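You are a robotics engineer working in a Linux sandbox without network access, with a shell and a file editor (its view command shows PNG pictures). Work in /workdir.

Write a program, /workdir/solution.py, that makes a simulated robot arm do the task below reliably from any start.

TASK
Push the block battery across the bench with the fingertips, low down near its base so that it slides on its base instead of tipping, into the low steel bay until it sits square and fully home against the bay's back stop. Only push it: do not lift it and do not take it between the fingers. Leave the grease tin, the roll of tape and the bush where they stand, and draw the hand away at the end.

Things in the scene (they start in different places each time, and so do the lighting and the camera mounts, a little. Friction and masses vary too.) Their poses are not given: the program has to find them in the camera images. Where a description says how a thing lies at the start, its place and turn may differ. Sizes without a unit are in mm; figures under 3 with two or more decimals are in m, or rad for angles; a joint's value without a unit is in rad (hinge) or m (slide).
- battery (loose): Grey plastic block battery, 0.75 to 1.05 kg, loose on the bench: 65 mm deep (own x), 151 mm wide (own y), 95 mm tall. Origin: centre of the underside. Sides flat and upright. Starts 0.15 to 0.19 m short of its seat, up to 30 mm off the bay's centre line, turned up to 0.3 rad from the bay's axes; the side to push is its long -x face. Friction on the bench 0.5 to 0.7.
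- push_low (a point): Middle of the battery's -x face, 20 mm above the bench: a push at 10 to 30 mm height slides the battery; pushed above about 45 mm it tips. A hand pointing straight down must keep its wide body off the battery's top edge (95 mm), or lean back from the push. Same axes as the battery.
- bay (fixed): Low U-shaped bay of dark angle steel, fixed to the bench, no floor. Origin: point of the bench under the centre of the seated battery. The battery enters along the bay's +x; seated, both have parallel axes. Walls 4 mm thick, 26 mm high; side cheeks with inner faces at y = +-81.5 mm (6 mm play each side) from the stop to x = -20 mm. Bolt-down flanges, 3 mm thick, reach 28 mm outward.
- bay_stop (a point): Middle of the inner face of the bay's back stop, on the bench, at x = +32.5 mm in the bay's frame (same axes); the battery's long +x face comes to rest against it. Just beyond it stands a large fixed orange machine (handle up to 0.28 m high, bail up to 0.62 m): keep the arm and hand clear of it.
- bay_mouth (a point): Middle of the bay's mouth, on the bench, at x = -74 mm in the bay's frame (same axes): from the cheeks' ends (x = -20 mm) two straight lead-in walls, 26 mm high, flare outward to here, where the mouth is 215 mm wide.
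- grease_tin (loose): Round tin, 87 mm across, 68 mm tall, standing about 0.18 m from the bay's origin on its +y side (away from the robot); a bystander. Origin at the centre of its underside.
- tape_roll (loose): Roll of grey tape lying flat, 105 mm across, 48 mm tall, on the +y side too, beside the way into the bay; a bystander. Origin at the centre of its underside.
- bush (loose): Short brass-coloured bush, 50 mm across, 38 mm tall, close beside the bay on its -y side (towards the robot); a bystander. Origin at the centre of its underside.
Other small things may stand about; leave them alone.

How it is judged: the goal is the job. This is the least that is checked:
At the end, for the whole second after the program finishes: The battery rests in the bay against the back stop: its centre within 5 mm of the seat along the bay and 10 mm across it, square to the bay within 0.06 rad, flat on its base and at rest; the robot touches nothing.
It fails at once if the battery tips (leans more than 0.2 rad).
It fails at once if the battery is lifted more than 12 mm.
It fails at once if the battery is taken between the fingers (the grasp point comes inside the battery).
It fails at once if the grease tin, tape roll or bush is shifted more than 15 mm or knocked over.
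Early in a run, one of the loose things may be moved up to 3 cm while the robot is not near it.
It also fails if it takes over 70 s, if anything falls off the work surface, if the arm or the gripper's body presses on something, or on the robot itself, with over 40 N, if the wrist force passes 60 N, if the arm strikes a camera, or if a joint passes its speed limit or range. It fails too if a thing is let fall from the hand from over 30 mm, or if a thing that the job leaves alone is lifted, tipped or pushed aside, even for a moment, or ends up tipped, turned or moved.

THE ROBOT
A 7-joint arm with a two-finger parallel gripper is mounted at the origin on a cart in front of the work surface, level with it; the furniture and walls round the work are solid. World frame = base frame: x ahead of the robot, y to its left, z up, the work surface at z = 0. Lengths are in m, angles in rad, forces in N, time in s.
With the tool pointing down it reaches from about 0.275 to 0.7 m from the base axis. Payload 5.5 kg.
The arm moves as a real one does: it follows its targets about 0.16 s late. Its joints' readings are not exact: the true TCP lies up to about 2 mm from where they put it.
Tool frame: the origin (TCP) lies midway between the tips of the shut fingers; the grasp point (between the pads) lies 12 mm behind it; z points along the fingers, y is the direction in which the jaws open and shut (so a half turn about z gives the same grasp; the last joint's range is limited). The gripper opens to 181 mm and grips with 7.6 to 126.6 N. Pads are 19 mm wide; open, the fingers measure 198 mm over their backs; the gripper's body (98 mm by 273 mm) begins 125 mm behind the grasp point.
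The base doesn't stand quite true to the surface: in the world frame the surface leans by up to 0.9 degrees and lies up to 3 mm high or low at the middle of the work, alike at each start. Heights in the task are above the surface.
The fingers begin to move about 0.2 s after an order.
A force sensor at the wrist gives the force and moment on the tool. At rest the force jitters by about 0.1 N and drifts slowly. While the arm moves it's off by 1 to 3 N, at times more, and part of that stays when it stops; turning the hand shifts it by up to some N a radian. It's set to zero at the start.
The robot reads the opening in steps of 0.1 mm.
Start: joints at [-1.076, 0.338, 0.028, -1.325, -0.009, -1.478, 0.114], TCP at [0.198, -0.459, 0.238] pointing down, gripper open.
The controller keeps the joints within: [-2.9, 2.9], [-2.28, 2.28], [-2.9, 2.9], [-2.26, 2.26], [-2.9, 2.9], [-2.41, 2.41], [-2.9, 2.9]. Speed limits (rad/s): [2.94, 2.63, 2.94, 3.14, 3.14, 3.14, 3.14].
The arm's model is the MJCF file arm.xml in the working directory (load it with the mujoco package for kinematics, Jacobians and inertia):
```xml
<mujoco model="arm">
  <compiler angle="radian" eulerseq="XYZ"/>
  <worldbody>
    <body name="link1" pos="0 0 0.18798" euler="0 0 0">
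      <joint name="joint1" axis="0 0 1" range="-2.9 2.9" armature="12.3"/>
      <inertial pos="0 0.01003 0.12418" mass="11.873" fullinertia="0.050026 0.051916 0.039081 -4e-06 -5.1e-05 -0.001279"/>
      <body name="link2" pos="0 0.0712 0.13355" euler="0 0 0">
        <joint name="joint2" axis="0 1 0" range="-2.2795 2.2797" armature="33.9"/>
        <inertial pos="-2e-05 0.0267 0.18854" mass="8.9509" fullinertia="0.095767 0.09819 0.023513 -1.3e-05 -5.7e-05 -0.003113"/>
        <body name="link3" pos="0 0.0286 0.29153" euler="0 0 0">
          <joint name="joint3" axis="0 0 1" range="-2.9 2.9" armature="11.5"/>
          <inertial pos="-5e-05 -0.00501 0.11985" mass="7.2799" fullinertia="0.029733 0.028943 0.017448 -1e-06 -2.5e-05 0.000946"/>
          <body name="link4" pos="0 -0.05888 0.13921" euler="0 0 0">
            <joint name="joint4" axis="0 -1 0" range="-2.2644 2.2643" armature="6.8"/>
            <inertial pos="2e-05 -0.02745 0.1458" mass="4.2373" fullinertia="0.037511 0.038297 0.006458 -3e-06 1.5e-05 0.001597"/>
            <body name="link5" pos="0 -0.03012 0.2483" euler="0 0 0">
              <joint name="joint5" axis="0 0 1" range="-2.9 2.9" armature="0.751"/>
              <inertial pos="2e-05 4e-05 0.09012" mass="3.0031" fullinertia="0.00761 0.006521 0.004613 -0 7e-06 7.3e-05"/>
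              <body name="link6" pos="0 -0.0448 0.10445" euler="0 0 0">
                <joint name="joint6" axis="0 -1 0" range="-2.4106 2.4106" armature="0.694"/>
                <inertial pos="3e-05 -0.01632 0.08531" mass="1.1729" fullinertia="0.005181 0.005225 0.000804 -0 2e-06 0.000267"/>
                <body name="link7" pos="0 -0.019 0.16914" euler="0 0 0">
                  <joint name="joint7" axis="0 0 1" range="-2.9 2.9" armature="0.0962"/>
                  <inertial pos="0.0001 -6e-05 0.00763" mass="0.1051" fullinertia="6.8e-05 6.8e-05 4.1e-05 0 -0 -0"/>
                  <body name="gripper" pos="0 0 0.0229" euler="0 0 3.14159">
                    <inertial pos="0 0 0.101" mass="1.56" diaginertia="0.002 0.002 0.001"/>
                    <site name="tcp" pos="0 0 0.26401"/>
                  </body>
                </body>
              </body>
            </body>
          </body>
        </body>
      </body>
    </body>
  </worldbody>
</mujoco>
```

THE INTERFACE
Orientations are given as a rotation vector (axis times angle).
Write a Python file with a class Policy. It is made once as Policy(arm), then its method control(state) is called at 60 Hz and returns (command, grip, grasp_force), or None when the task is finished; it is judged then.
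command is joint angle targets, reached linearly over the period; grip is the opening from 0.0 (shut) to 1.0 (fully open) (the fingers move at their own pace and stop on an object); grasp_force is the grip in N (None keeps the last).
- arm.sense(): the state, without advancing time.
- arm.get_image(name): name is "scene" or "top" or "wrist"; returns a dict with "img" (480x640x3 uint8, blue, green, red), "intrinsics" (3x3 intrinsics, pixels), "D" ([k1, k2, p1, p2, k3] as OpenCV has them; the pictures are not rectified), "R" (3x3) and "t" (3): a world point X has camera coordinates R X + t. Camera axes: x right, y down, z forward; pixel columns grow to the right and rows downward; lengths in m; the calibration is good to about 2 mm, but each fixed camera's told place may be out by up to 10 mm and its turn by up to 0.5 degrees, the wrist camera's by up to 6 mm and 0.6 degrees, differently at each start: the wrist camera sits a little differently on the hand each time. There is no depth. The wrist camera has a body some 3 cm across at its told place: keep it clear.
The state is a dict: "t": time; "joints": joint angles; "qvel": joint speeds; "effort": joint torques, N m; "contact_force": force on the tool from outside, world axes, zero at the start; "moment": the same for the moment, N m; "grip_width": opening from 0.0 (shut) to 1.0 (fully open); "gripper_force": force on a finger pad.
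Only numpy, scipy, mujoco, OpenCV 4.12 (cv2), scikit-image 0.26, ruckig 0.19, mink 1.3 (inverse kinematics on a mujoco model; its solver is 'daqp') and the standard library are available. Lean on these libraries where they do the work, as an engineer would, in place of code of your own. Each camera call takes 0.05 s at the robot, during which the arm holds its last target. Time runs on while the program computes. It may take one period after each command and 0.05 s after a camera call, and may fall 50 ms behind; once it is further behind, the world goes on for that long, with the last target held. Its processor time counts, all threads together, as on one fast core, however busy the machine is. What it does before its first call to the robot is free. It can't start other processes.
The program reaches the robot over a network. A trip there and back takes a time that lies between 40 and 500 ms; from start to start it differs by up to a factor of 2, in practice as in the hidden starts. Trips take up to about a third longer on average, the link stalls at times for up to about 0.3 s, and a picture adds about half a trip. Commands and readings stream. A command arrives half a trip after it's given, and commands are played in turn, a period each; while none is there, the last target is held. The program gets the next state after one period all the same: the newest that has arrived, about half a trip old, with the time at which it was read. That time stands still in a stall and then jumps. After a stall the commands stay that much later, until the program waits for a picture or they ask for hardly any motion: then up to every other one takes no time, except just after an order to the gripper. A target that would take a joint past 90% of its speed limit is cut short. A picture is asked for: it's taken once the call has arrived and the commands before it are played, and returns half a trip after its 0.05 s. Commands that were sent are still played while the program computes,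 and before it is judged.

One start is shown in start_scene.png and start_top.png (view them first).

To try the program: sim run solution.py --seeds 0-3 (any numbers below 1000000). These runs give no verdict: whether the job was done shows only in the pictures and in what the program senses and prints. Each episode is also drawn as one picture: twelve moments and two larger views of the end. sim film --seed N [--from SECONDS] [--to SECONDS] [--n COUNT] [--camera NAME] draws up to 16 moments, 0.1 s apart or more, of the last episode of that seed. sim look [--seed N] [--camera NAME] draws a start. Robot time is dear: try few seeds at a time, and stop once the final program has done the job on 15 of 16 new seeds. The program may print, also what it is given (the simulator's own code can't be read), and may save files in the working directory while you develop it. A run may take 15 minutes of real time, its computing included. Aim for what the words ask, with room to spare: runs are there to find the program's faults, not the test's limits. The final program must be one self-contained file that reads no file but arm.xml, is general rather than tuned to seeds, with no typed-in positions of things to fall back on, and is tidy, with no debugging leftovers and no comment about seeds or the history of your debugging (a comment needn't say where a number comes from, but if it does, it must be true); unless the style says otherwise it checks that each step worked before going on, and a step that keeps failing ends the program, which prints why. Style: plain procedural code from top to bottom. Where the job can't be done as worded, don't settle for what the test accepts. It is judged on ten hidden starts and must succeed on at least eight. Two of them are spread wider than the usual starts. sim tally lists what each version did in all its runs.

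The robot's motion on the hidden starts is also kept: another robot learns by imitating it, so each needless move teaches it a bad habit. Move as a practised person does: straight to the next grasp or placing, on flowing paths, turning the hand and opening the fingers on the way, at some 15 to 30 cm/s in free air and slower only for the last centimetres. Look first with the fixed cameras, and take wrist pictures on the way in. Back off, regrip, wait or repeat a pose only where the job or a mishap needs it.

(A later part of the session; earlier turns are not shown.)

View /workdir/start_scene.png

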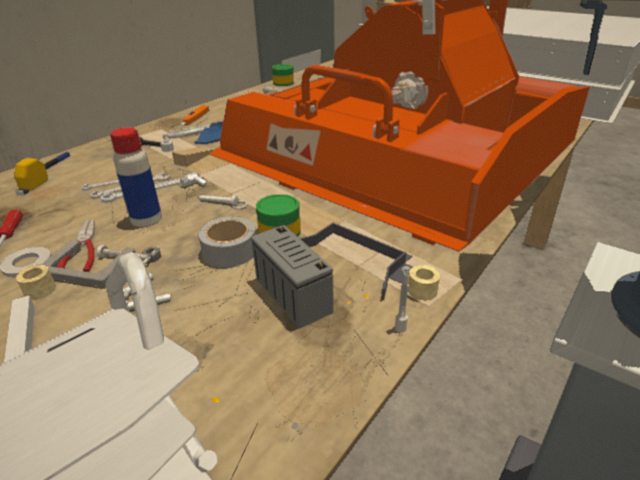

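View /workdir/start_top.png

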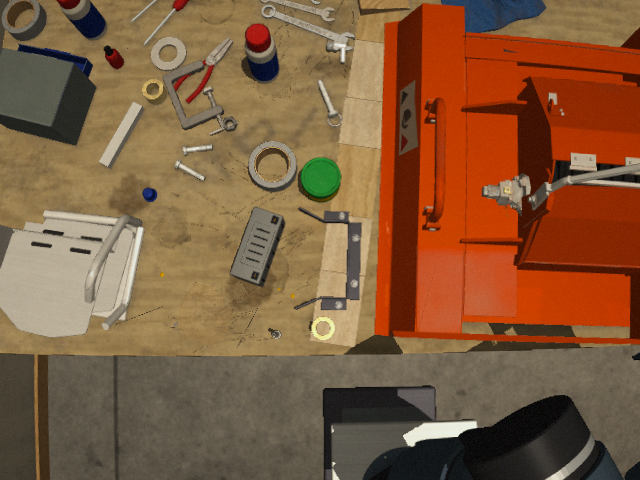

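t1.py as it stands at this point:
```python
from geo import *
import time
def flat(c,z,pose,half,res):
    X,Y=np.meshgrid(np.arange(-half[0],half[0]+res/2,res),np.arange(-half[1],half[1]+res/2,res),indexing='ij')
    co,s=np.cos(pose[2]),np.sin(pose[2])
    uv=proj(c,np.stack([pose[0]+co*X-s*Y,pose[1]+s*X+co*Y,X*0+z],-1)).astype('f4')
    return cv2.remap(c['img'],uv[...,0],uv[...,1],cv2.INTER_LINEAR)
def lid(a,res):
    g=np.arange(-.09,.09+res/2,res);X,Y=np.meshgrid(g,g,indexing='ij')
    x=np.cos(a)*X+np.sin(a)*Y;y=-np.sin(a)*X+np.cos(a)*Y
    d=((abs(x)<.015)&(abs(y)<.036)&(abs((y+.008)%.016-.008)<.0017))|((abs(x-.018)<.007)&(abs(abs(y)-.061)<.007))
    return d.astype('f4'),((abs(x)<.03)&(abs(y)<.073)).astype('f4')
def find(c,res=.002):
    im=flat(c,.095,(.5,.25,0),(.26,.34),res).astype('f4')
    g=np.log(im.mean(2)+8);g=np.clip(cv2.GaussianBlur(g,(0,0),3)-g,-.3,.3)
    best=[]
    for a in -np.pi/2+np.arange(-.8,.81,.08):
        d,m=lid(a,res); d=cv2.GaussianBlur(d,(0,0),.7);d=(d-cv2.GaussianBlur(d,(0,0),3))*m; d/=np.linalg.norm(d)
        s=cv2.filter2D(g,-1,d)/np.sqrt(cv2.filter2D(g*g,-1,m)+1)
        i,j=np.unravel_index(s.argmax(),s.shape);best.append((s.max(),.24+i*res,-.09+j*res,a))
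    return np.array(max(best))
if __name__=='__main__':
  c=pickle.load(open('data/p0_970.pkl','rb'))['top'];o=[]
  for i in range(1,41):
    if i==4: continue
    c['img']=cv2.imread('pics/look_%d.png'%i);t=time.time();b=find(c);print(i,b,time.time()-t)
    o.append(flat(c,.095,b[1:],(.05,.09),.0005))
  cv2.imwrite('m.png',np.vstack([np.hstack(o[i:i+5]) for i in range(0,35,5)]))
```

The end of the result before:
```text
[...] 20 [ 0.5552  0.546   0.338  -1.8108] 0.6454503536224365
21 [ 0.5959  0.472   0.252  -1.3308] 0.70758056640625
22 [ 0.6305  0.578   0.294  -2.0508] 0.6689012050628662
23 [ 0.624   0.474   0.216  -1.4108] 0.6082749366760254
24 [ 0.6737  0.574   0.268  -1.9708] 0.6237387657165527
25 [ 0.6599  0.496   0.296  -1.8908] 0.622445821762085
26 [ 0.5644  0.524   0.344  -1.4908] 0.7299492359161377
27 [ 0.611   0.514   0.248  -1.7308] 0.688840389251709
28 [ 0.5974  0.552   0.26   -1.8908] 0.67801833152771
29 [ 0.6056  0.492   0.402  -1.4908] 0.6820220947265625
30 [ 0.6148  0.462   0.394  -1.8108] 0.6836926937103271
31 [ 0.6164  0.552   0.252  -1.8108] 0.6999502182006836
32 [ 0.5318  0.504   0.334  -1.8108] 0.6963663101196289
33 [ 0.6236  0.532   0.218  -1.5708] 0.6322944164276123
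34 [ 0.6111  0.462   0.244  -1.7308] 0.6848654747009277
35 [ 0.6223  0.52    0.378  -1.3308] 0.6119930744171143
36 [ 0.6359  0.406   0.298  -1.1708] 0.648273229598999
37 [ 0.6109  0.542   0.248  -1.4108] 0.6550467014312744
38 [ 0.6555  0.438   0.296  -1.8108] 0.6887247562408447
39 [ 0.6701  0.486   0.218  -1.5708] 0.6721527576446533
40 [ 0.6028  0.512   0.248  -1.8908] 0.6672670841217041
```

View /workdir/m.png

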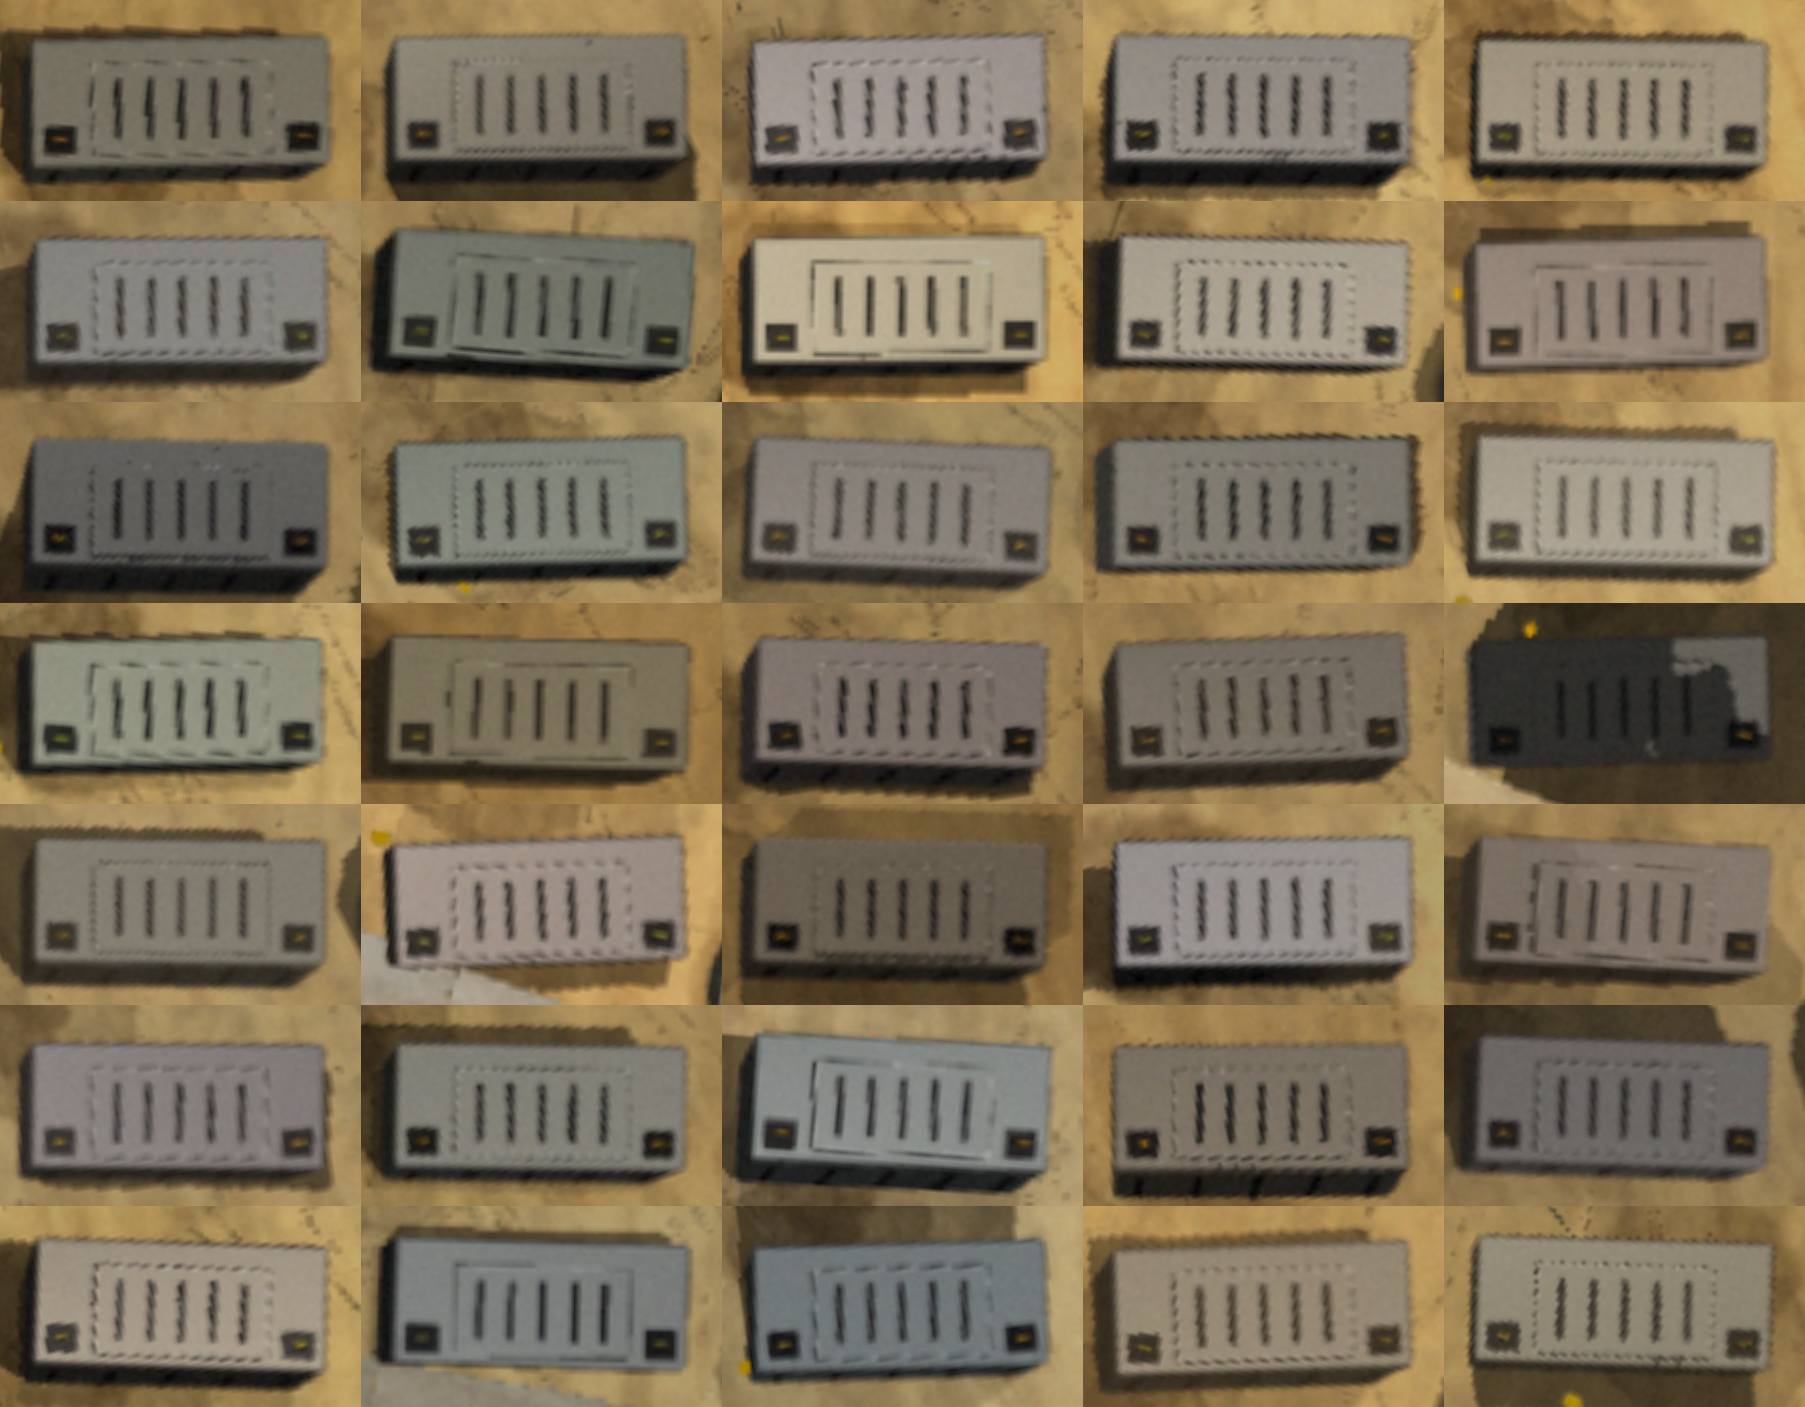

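```bash
cd /workdir; cat > base.py <<'E'
import cv2
import mink
import mujoco
import numpy as np
from ruckig import InputParameter, Ruckig, Trajectory
from scipy.interpolate import BSpline
from scipy.optimize import least_squares, minimize
from scipy.spatial.transform import Rotation

cv2.setNumThreads(1)
DT = 1 / 60
MODEL = mujoco.MjModel.from_xml_path("arm.xml")
LEAN=0.26
def turn(a):
    return np.array([[np.cos(a), -np.sin(a)], [np.sin(a), np.cos(a)]])
def place(pose, xy):
    return pose[:2] + np.asarray(xy) @ turn(pose[2]).T
def project(cam, points):
    p = points @ cam["R"].T + cam["t"]
    p = p[..., :2] / p[..., 2:]
    r2 = np.minimum(p[..., :1] ** 2 + p[..., 1:] ** 2, 1.5)
    return p * (1 + cam["D"][0] * r2) * cam["intrinsics"][0, 0] + cam["intrinsics"][:2, 2]
def plan_view(cam, image, pose, z, half, step):
    x, y = (np.arange(-n, n + 1) * step for n in np.round(np.array(half) / step))
    xy = place(pose, np.stack(np.meshgrid(x, y, indexing="ij"), -1))
    uv = project(cam, np.dstack([xy, np.full(xy.shape[:2], z)])).astype(np.float32)
    return cv2.remap(image, uv, None, cv2.INTER_LINEAR)
def hand_rotation(yaw, lean):
    return Rotation.from_euler("ZYX", [yaw, -lean, np.pi]).as_matrix()
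def curve(points):
    points=np.array(points);k=min(3,len(points)-1)
    return BSpline(np.r_[[0]*k,np.linspace(0,1,len(points)-k+1),[1]*k],points,k)(np.linspace(0,1,300))
def timed(path, speed, acc=0.5):
    d=np.diff(path,axis=0)*[1,1,1,.1,.1]
    s=np.r_[0,np.cumsum(np.linalg.norm(d,axis=1))]
    i=InputParameter(1);i.target_position=[s[-1]];i.max_velocity=[speed];i.max_acceleration=[acc];i.max_jerk=[2.]
    tr=Trajectory(1);Ruckig(1).calculate(i,tr)
    u=[tr.at_time(min(t,tr.duration))[0][0] for t in np.arange(DT,tr.duration+DT,DT)]
    return np.stack([np.interp(u,s,c) for c in path.T],1)
class IK:
    def __init__(s,q):
        s.c=mink.Configuration(MODEL,q.copy());s.t=mink.FrameTask('tcp','site',1.,.3);s.p=mink.PostureTask(MODEL,[0,0,.01,0,0,0,0]);s.p.set_target(q.copy())
    def __call__(s,p):
        s.t.set_target(mink.SE3.from_rotation_and_translation(mink.SO3.from_matrix(hand_rotation(*p[3:])),p[:3]))
        s.c.integrate_inplace(mink.solve_ik(s.c,[s.t,s.p],DT,'daqp',1e-6),DT);return s.c.q.copy()
    def pose(s):
        T=s.c.get_transform_frame_to_world('tcp','site');R=T.rotation().as_matrix()
        return np.r_[T.translation(),np.arctan2(R[1,0],R[0,0]),0]
E
cat > t2.py <<'E'
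from base import *
import time
np.set_printoptions(precision=3,suppress=True,linewidth=150)
def transit(p0,b):
    look=np.r_[place(b,(-.03,0)),.18,b[2],LEAN]
    f=lambda k:p0[3:]+(look[3:]-p0[3:])*k
    return curve([p0,np.r_[.26,-.30,.29,f(.1)],np.r_[.32,-.05,.30,f(.35)],np.r_[.37,.17,.28,f(.7)],look])
if __name__=='__main__':
  for b in([.5,.3,-1.57],[.58,.4,-2.05],[.4,.22,-1.17]):
    ik=IK(np.array([-1.076, 0.338, 0.028, -1.325, -0.009, -1.478, 0.114]));b=np.array(b)
    P=timed(transit(ik.pose(),b),.28);t=time.time();Q=np.array([ik(p) for p in P]);print(len(P)/60,(time.time()-t)/len(P),abs(np.diff(Q,axis=0)).max(0)*60)
    print(np.c_[P,Q][::25],ik.pose(),P[-1],ik.c.data.xpos[4:],sep='\n')
E
python t2.py
```

```text
3.95 0.0006173703237927915 [1.043 0.752 0.    0.907 0.111 0.289 1.179]
[[ 0.199 -0.459  0.239 -1.163  0.    -1.076  0.339  0.028 -1.324 -0.009 -1.479  0.114]
 [ 0.207 -0.437  0.246 -1.169  0.004 -1.038  0.293  0.028 -1.368 -0.009 -1.477  0.159]
 [ 0.239 -0.345  0.269 -1.195  0.021 -0.855  0.123  0.028 -1.517 -0.011 -1.483  0.369]
 [ 0.273 -0.235  0.287 -1.234  0.046 -0.555 -0.04   0.028 -1.644 -0.029 -1.503  0.709]
 [ 0.302 -0.123  0.293 -1.283  0.077 -0.155 -0.127  0.028 -1.715 -0.067 -1.523  1.158]
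 [ 0.329 -0.009  0.291 -1.341  0.114  0.263 -0.093  0.028 -1.703 -0.111 -1.538  1.636]
 [ 0.363  0.101  0.277 -1.407  0.156  0.562  0.074  0.028 -1.588 -0.144 -1.545  2.006]
 [ 0.411  0.202  0.246 -1.476  0.2    0.714  0.331  0.028 -1.367 -0.168 -1.565  2.228]
 [ 0.469  0.29   0.204 -1.539  0.24   0.779  0.633  0.028 -1.026 -0.189 -1.65   2.343]
 [ 0.499  0.329  0.181 -1.569  0.259  0.797  0.808  0.028 -0.783 -0.2   -1.739  2.372]]
[ 0.5   0.33  0.18 -1.57  0.  ]
[ 0.5   0.33  0.18 -1.57  0.26]
[[0.191 0.254 0.616]
 [0.382 0.414 0.611]
 [0.486 0.46  0.617]
 [0.5   0.404 0.457]
 [0.5   0.398 0.435]]
4.416666666666667 0.0005431049274948408 [216.85  140.496 168.678 193.039 155.48  134.904 330.153]
[[ 0.199 -0.459  0.239 -1.163  0.    -1.076  0.339  0.028 -1.324 -0.009 -1.479  0.114]
 [ 0.207 -0.437  0.246 -1.176  0.004 -1.038  0.293  0.028 -1.368 -0.009 -1.477  0.165]
 [ 0.239 -0.346  0.269 -1.234  0.021 -0.854  0.123  0.028 -1.516 -0.012 -1.483  0.408]
 [ 0.273 -0.236  0.287 -1.318  0.046 -0.553 -0.037  0.028 -1.642 -0.032 -1.505  0.795]
 [ 0.302 -0.123  0.293 -1.424  0.077 -0.152 -0.117  0.028 -1.707 -0.071 -1.531  1.302]
 [ 0.329 -0.011  0.291 -1.55   0.113  0.254 -0.068  0.028 -1.68  -0.108 -1.559  1.834]
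 [ 0.366  0.098  0.279 -1.682  0.152  0.525  0.117  0.028 -1.529 -0.123 -1.589  2.238]
 [ 0.42   0.198  0.257 -1.801  0.187  0.653  0.388  0.028 -1.244 -0.126 -1.657  2.478]
 [ 0.483  0.291  0.229 -1.905  0.218  0.711  0.73   0.028 -0.765 -0.127 -1.836  2.618]
 [ 0.552  0.378  0.199 -1.999  0.245  0.605  1.027  0.4   -0.344 -0.307 -2.122  2.893]
 [ 0.592  0.424  0.181 -2.047  0.259 -1.417 -2.164  0.926 -2.25  -0.336  2.382 -1.145]]
[ 0.202  0.181  0.426 -1.97   0.   ]
[ 0.594  0.427  0.18  -2.05   0.26 ]
[[ 0.119  0.207  0.713]
 [-0.101  0.1    0.659]
 [-0.163  0.007  0.639]
 [-0.021  0.061  0.561]
 [-0.004  0.071  0.551]]
3.566666666666667 0.0004915712035704997 [1.047 0.523 0.    0.391 0.126 0.216 1.053]
[[ 0.199 -0.459  0.239 -1.163  0.    -1.076  0.339  0.028 -1.324 -0.009 -1.479  0.114]
 [ 0.207 -0.437  0.246 -1.163  0.004 -1.038  0.293  0.028 -1.368 -0.009 -1.477  0.153]
 [ 0.239 -0.345  0.269 -1.163  0.021 -0.855  0.122  0.028 -1.517 -0.01  -1.483  0.336]
 [ 0.273 -0.235  0.287 -1.164  0.046 -0.558 -0.042  0.028 -1.645 -0.026 -1.501  0.635]
 [ 0.302 -0.122  0.293 -1.165  0.077 -0.161 -0.135  0.028 -1.721 -0.062 -1.516  1.034]
 [ 0.329 -0.009  0.291 -1.166  0.114  0.263 -0.114  0.028 -1.722 -0.11  -1.521  1.462]
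 [ 0.355  0.103  0.275 -1.167  0.161  0.597  0.022  0.028 -1.654 -0.158 -1.502  1.806]
 [ 0.378  0.203  0.225 -1.169  0.221  0.81   0.228  0.028 -1.579 -0.209 -1.432  2.045]
 [ 0.388  0.246  0.182 -1.17   0.258  0.884  0.35   0.028 -1.554 -0.239 -1.371  2.145]]
[ 0.388  0.248  0.18  -1.17   0.   ]
[ 0.388  0.248  0.18  -1.17   0.26 ]
[[0.064 0.144 0.725]
 [0.23  0.311 0.642]
 [0.327 0.366 0.617]
 [0.36  0.316 0.457]
 [0.362 0.31  0.435]]
```

```bash
cd /workdir; cat > mk.py <<'E'
s=open('base.py').read()+'''
def shifted(a,di,dj): return np.roll(a,(-int(di),-int(dj)),(0,1))
def find_battery(cam, around, half, turns):
    step=.002
    r=int(np.hypot(*half)/step)
    g=np.log(plan_view(cam,cam["img"],around,.095,np.add(half,.08),step).mean(2,dtype=np.float32)+8)
    g=np.clip(cv2.GaussianBlur(g,(0,0),3)-g,-.3,.3)
    h,w=g.shape;c=((w-1)/2,(h-1)/2);best=[]
    for a in turns:
        v=cv2.warpAffine(g,cv2.getRotationMatrix2D(c,-np.degrees(a),1),(w,h))
        slit=cv2.blur(v,(1,15));post=cv2.blur(v,(7,7))
        s=sum(shifted(slit,0,8*k) for k in range(-2,3))/7+(shifted(post,9,30)+shifted(post,9,-30))/7
        s=s-.5*np.sqrt(np.maximum(cv2.blur(v*v,(73,29)),0))
        i,j=np.unravel_index(s.argmax(),s.shape)
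        best.append((s[i,j],*place(around,turn(a)@[(i-c[1])*step,(j-c[0])*step]),around[2]+a))
    b=max(best);return np.array(b[1:]),b[0]
def transit(p0,b):
    look=np.r_[place(b,(.02,0)),.18,b[2],0]
    f=lambda k:p0[3:]+(look[3:]-p0[3:])*k
    return curve([p0,np.r_[.26,-.30,.29,f(.1)],np.r_[.32,-.05,.30,f(.35)],np.r_[.37,.17,.28,f(.7)],look])
import pickle,os
def run(arm):
    st=arm.sense();d={};d['top']=arm.get_image('top');d['q0']=st['joints']
    b,sc=find_battery(d['top'],np.array([.5,.28,-np.pi/2]),(.2,.2),np.arange(-.8,.81,.08));print(b,sc);d['b']=b
    ik=IK(st['joints']);log=[]
    P=timed(transit(ik.pose(),b),.28)
    for p in list(P)+[P[-1]]*8:
        q=ik(p);st=yield q,.55,None
        log.append((q,st))
    for n in('wrist','scene','top'): d[n+'2']=arm.get_image(n)
    d['st']=arm.sense();d['log']=log
    pickle.dump(d,open('/workdir/data/l_%d_%d.pkl'%(b[0]*1000,b[1]*1000),'wb'))
class Policy:
    def __init__(s,arm): s.g=run(arm);s.on=False
    def control(s,st):
        try:
            r=s.g.send(st if s.on else None);s.on=True;return r
        except StopIteration: return None
'''
open('probe2.py','w').write(s)
E
python mk.py; python - <<'E'
from probe2 import *
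import time
c=pickle.load(open('data/p0_970.pkl','rb'))['top']
for i in list(range(1,4))+list(range(5,41)):
    c['img']=cv2.imread('pics/look_%d.png'%i);t=time.time();print(i,*[np.round(x,3) for x in find_battery(c,np.array([.5,.28,-np.pi/2]),(.2,.2),np.arange(-.8,.81,.08))],round(time.time()-t,3))
E
```

```text
1 [ 0.488  0.351 -1.491] 0.161 0.107
2 [ 0.565  0.28  -2.051] 0.132 0.069
3 [ 0.488  0.314 -1.811] 0.146 0.06
5 [ 0.534  0.329 -1.971] 0.166 0.068
6 [ 0.491  0.273 -1.971] 0.151 0.07
7 [ 0.526  0.309 -1.811] 0.141 0.063
8 [ 0.572  0.36  -1.571] 0.158 0.056
9 [ 0.486  0.326 -1.571] 0.165 0.065
10 [ 0.517  0.319 -1.251] 0.143 0.057
11 [ 0.504  0.276 -1.571] 0.161 0.056
12 [ 0.531  0.318 -2.051] 0.177 0.058
13 [ 0.473  0.294 -2.051] 0.142 0.053
14 [ 0.549  0.246 -1.971] 0.166 0.057
15 [ 0.505  0.294 -1.331] 0.187 0.05
16 [ 0.496  0.256 -1.891] 0.162 0.052
17 [ 0.513  0.289 -1.491] 0.156 0.053
18 [ 0.562  0.304 -1.571] 0.175 0.06
19 [ 0.551  0.311 -1.811] 0.122 0.071
20 [ 0.546  0.337 -1.731] 0.141 0.057
21 [ 0.472  0.251 -1.331] 0.172 0.055
22 [ 0.58   0.295 -2.051] 0.129 0.058
23 [ 0.474  0.215 -1.411] 0.168 0.059
24 [ 0.574  0.266 -2.051] 0.138 0.059
25 [ 0.497  0.296 -1.891] 0.174 0.064
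26 [ 0.524  0.342 -1.571] 0.177 0.073
27 [ 0.513  0.248 -1.731] 0.152 0.064
28 [ 0.552  0.259 -1.891] 0.153 0.062
29 [ 0.492  0.402 -1.571] 0.178 0.074
30 [ 0.462  0.392 -1.811] 0.157 0.066
31 [ 0.552  0.252 -1.891] 0.154 0.064
32 [ 0.505  0.332 -1.811] 0.141 0.071
33 [ 0.532  0.216 -1.571] 0.185 0.066
34 [ 0.462  0.244 -1.731] 0.16 0.065
35 [ 0.521  0.375 -1.251] 0.162 0.066
36 [ 0.405  0.299 -1.171] 0.172 0.064
37 [ 0.543  0.245 -1.491] 0.159 0.075
38 [ 0.438  0.295 -1.811] 0.17 0.066
39 [ 0.486  0.216 -1.571] 0.174 0.075
40 [ 0.512  0.247 -1.891] 0.142 0.066
```

```bash
cd /workdir; sim run probe2.py --seeds 0-1; ls data pics | grep -v look
```

```text
seed 0: ran (6.09 s, 0.15 s of it while the program computed)
  peaks (forces smoothed over 0.04 s; joint_speed as a share of its limit): {'wrist_N': 1.1, 'joint_speed': 0.33}
  printed:
    [ 0.56984324  0.20016316 -1.65079633] 0.1723468
seed 1: ran (6.76 s, 0.23 s of it while the program computed)
  peaks (forces smoothed over 0.04 s; joint_speed as a share of its limit): {'wrist_N': 1.0, 'joint_speed': 0.31}
  printed:
    [ 0.48826533  0.35129023 -1.49079633] 0.16047701
seed 0 drawn, picture: /workdir/pics/film_4_0.png
seed 1 drawn, picture: /workdir/pics/film_4_1.png
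2 run
data:
l_488_351.pkl
l_569_200.pkl
p0_970.pkl
p1_968.pkl

pics:
film_4_0.png
film_4_1.png
```

```bash
cd /workdir; python -c "
import pickle,glob,cv2,numpy as np
D=[pickle.load(open(f,'rb')) for f in sorted(glob.glob('data/l_*'))]
cv2.imwrite('m.png',np.vstack([np.hstack([d[n+'2']['img'] for n in ('wrist','scene','top')]) for d in D]))"
```

View /workdir/m.png

View /workdir/pics/film_4_0.png

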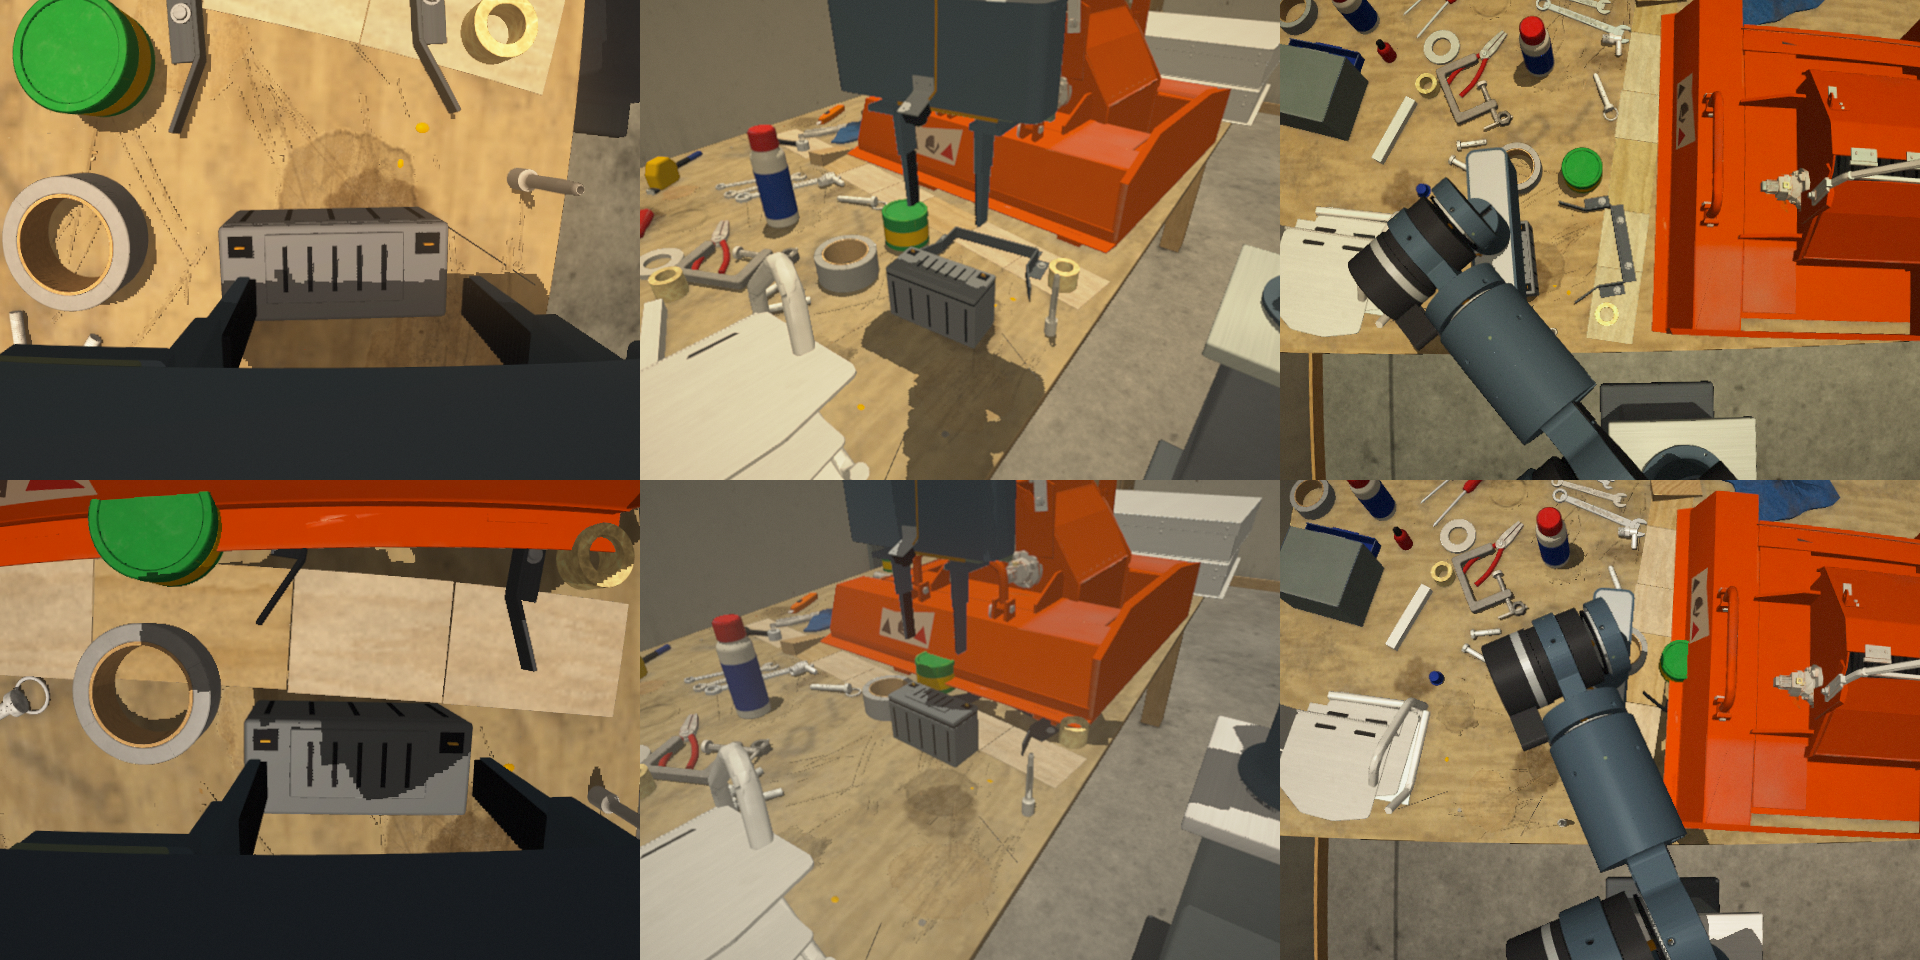

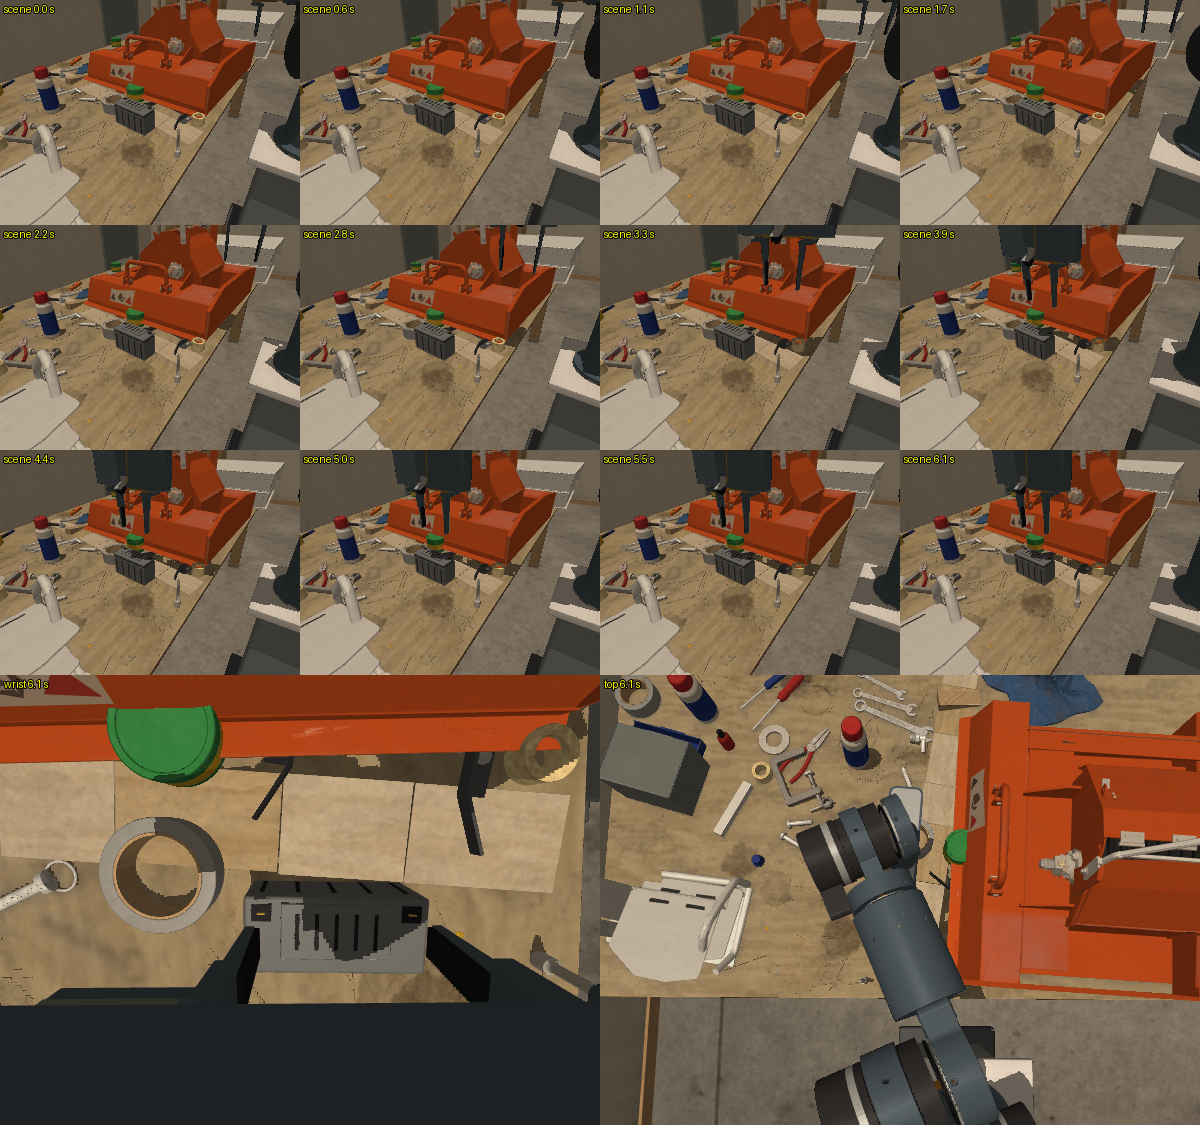

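```bash
cd /workdir; cat > t3.py <<'E'
from base import *
import pickle,glob
np.set_printoptions(precision=3,suppress=True,linewidth=150)
dd=mujoco.MjData(MODEL)
def fk(q):
    dd.qpos[:]=q;mujoco.mj_kinematics(MODEL,dd);return dd.site_xpos[0].copy(),dd.site_xmat[0].reshape(3,3).copy()
o=[]
def show(c,q,w):
    p,R=fk(q);im=cv2.resize(c['img'],None,fx=6,fy=6,interpolation=cv2.INTER_CUBIC);im=(255*(im/255)**.6).astype('u1');r=[]
    for s in(1,-1):
        P=np.array([[x,s*(w/2+y),z] for x in(-.0095,.0095) for y in(0,.0085) for z in(0,-.02,-.04,-.06)])
        uv=project(c,p+P@R.T)
        for u in uv: cv2.circle(im,tuple(((u+.5)*6).astype(int)),3,(0,0,255),-1)
        u=(uv[8]*6).astype(int);r.append(cv2.getRectSubPix(im,(900,480),(float(u[0]),float(u[1]+150))))
    o.append(np.hstack(r))
for f in sorted(glob.glob('data/p*')):
    d=pickle.load(open(f,'rb'));show(d['wrist'],d['st']['joints'],.181)
for f in sorted(glob.glob('data/l_*')):
    d=pickle.load(open(f,'rb'));show(d['wrist2'],d['st']['joints'],.181*d['st']['grip_width'])
    for q,s in d['log'][::15]: print(round(s['t'],3),fk(q)[0],fk(s['joints'])[0],s['contact_force'],round(s['grip_width'],3))
    print(fk(d['log'][-1][0])[0]*1000-fk(d['st']['joints'])[0]*1000,d['st']['contact_force'])
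cv2.imwrite('m.png',np.vstack(o))
E
python t3.py
```

View /workdir/m.png

```text
0.358 [ 0.198 -0.459  0.238] [ 0.198 -0.459  0.238] [0.129 0.023 0.018] 1.0
0.6 [ 0.2   -0.453  0.24 ] [ 0.198 -0.459  0.238] [-0.005 -0.052  0.043] 1.0
0.858 [ 0.212 -0.423  0.249] [ 0.199 -0.457  0.238] [-0.447 -0.456 -0.427] 0.879
1.117 [ 0.232 -0.367  0.264] [ 0.207 -0.436  0.245] [-0.698 -0.822 -0.505] 0.58
1.367 [ 0.253 -0.302  0.277] [ 0.225 -0.388  0.26 ] [0.589 0.103 0.859] 0.55
1.617 [ 0.273 -0.235  0.287] [ 0.247 -0.325  0.275] [-0.648  1.635 -0.846] 0.55
1.867 [ 0.291 -0.168  0.292] [ 0.267 -0.261  0.285] [-0.164  0.218  2.24 ] 0.55
2.083 [ 0.308 -0.1    0.293] [ 0.284 -0.203  0.291] [0.889 0.929 0.141] 0.55
2.358 [ 0.324 -0.032  0.292] [ 0.303 -0.129  0.294] [-0.057  0.189  0.563] 0.55
2.625 [0.341 0.036 0.287] [ 0.32  -0.056  0.294] [0.577 0.575 0.854] 0.55
2.85 [0.362 0.102 0.277] [0.328 0.005 0.29 ] [ 0.071 -0.211 -0.071] 0.55
3.117 [0.388 0.164 0.26 ] [0.348 0.074 0.282] [ 0.503 -0.466  0.529] 0.55
3.358 [0.418 0.223 0.238] [0.371 0.136 0.269] [-1.425  0.005 -0.041] 0.55
3.608 [0.452 0.277 0.211] [0.399 0.197 0.25 ] [-0.036  0.163 -1.176] 0.55
3.858 [0.478 0.315 0.19 ] [0.431 0.253 0.225] [-0.518  0.344 -0.566] 0.55
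4.108 [0.489 0.33  0.181] [0.462 0.299 0.2  ] [ 0.612  0.751 -0.42 ] 0.55
4.367 [0.49  0.331 0.18 ] [0.482 0.326 0.184] [0.669 0.329 0.642] 0.55
[ 0.037 -0.052 -0.022] [-0.136  0.08   0.163]
0.267 [ 0.198 -0.459  0.238] [ 0.198 -0.459  0.238] [-0.01  -0.06  -0.029] 1.0
0.558 [ 0.2   -0.453  0.24 ] [ 0.198 -0.459  0.238] [-0.128 -0.039  0.028] 1.0
0.817 [ 0.212 -0.423  0.249] [ 0.2   -0.451  0.239] [-1.09  -0.526 -0.2  ] 0.761
1.058 [ 0.232 -0.367  0.264] [ 0.211 -0.427  0.248] [-0.501 -0.272 -0.307] 0.555
1.3 [ 0.253 -0.302  0.277] [ 0.229 -0.376  0.263] [-1.117 -0.406 -0.278] 0.55
1.55 [ 0.273 -0.235  0.287] [ 0.251 -0.312  0.277] [-0.147  0.609  0.241] 0.55
1.8 [ 0.291 -0.168  0.292] [ 0.272 -0.246  0.287] [-0.581  0.33  -0.292] 0.55
2.058 [ 0.307 -0.1    0.293] [ 0.291 -0.176  0.292] [ 0.159 -0.021  0.101] 0.55
2.317 [ 0.324 -0.032  0.292] [ 0.308 -0.106  0.294] [-0.363  0.948  1.149] 0.55
2.558 [0.343 0.035 0.287] [ 0.322 -0.04   0.294] [0.136 0.056 0.802] 0.55
2.817 [0.374 0.096 0.275] [0.337 0.028 0.288] [0.019 0.428 0.135] 0.55
3.05 [0.422 0.141 0.253] [0.365 0.086 0.278] [-0.43  -0.604  1.012] 0.55
3.317 [0.48  0.166 0.224] [0.413 0.137 0.256] [ 0.296 -0.371 -0.082] 0.55
3.558 [0.534 0.177 0.197] [0.467 0.165 0.229] [ 0.76  -0.812 -0.544] 0.55
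3.808 [0.563 0.18  0.183] [0.521 0.18  0.201] [ 1.17  -0.107 -0.763] 0.55
4.067 [0.568 0.18  0.18 ] [0.556 0.184 0.185] [1.304 0.202 0.296] 0.55
[ 0.137 -0.099 -0.193] [ 0.086 -0.225  0.094]
```

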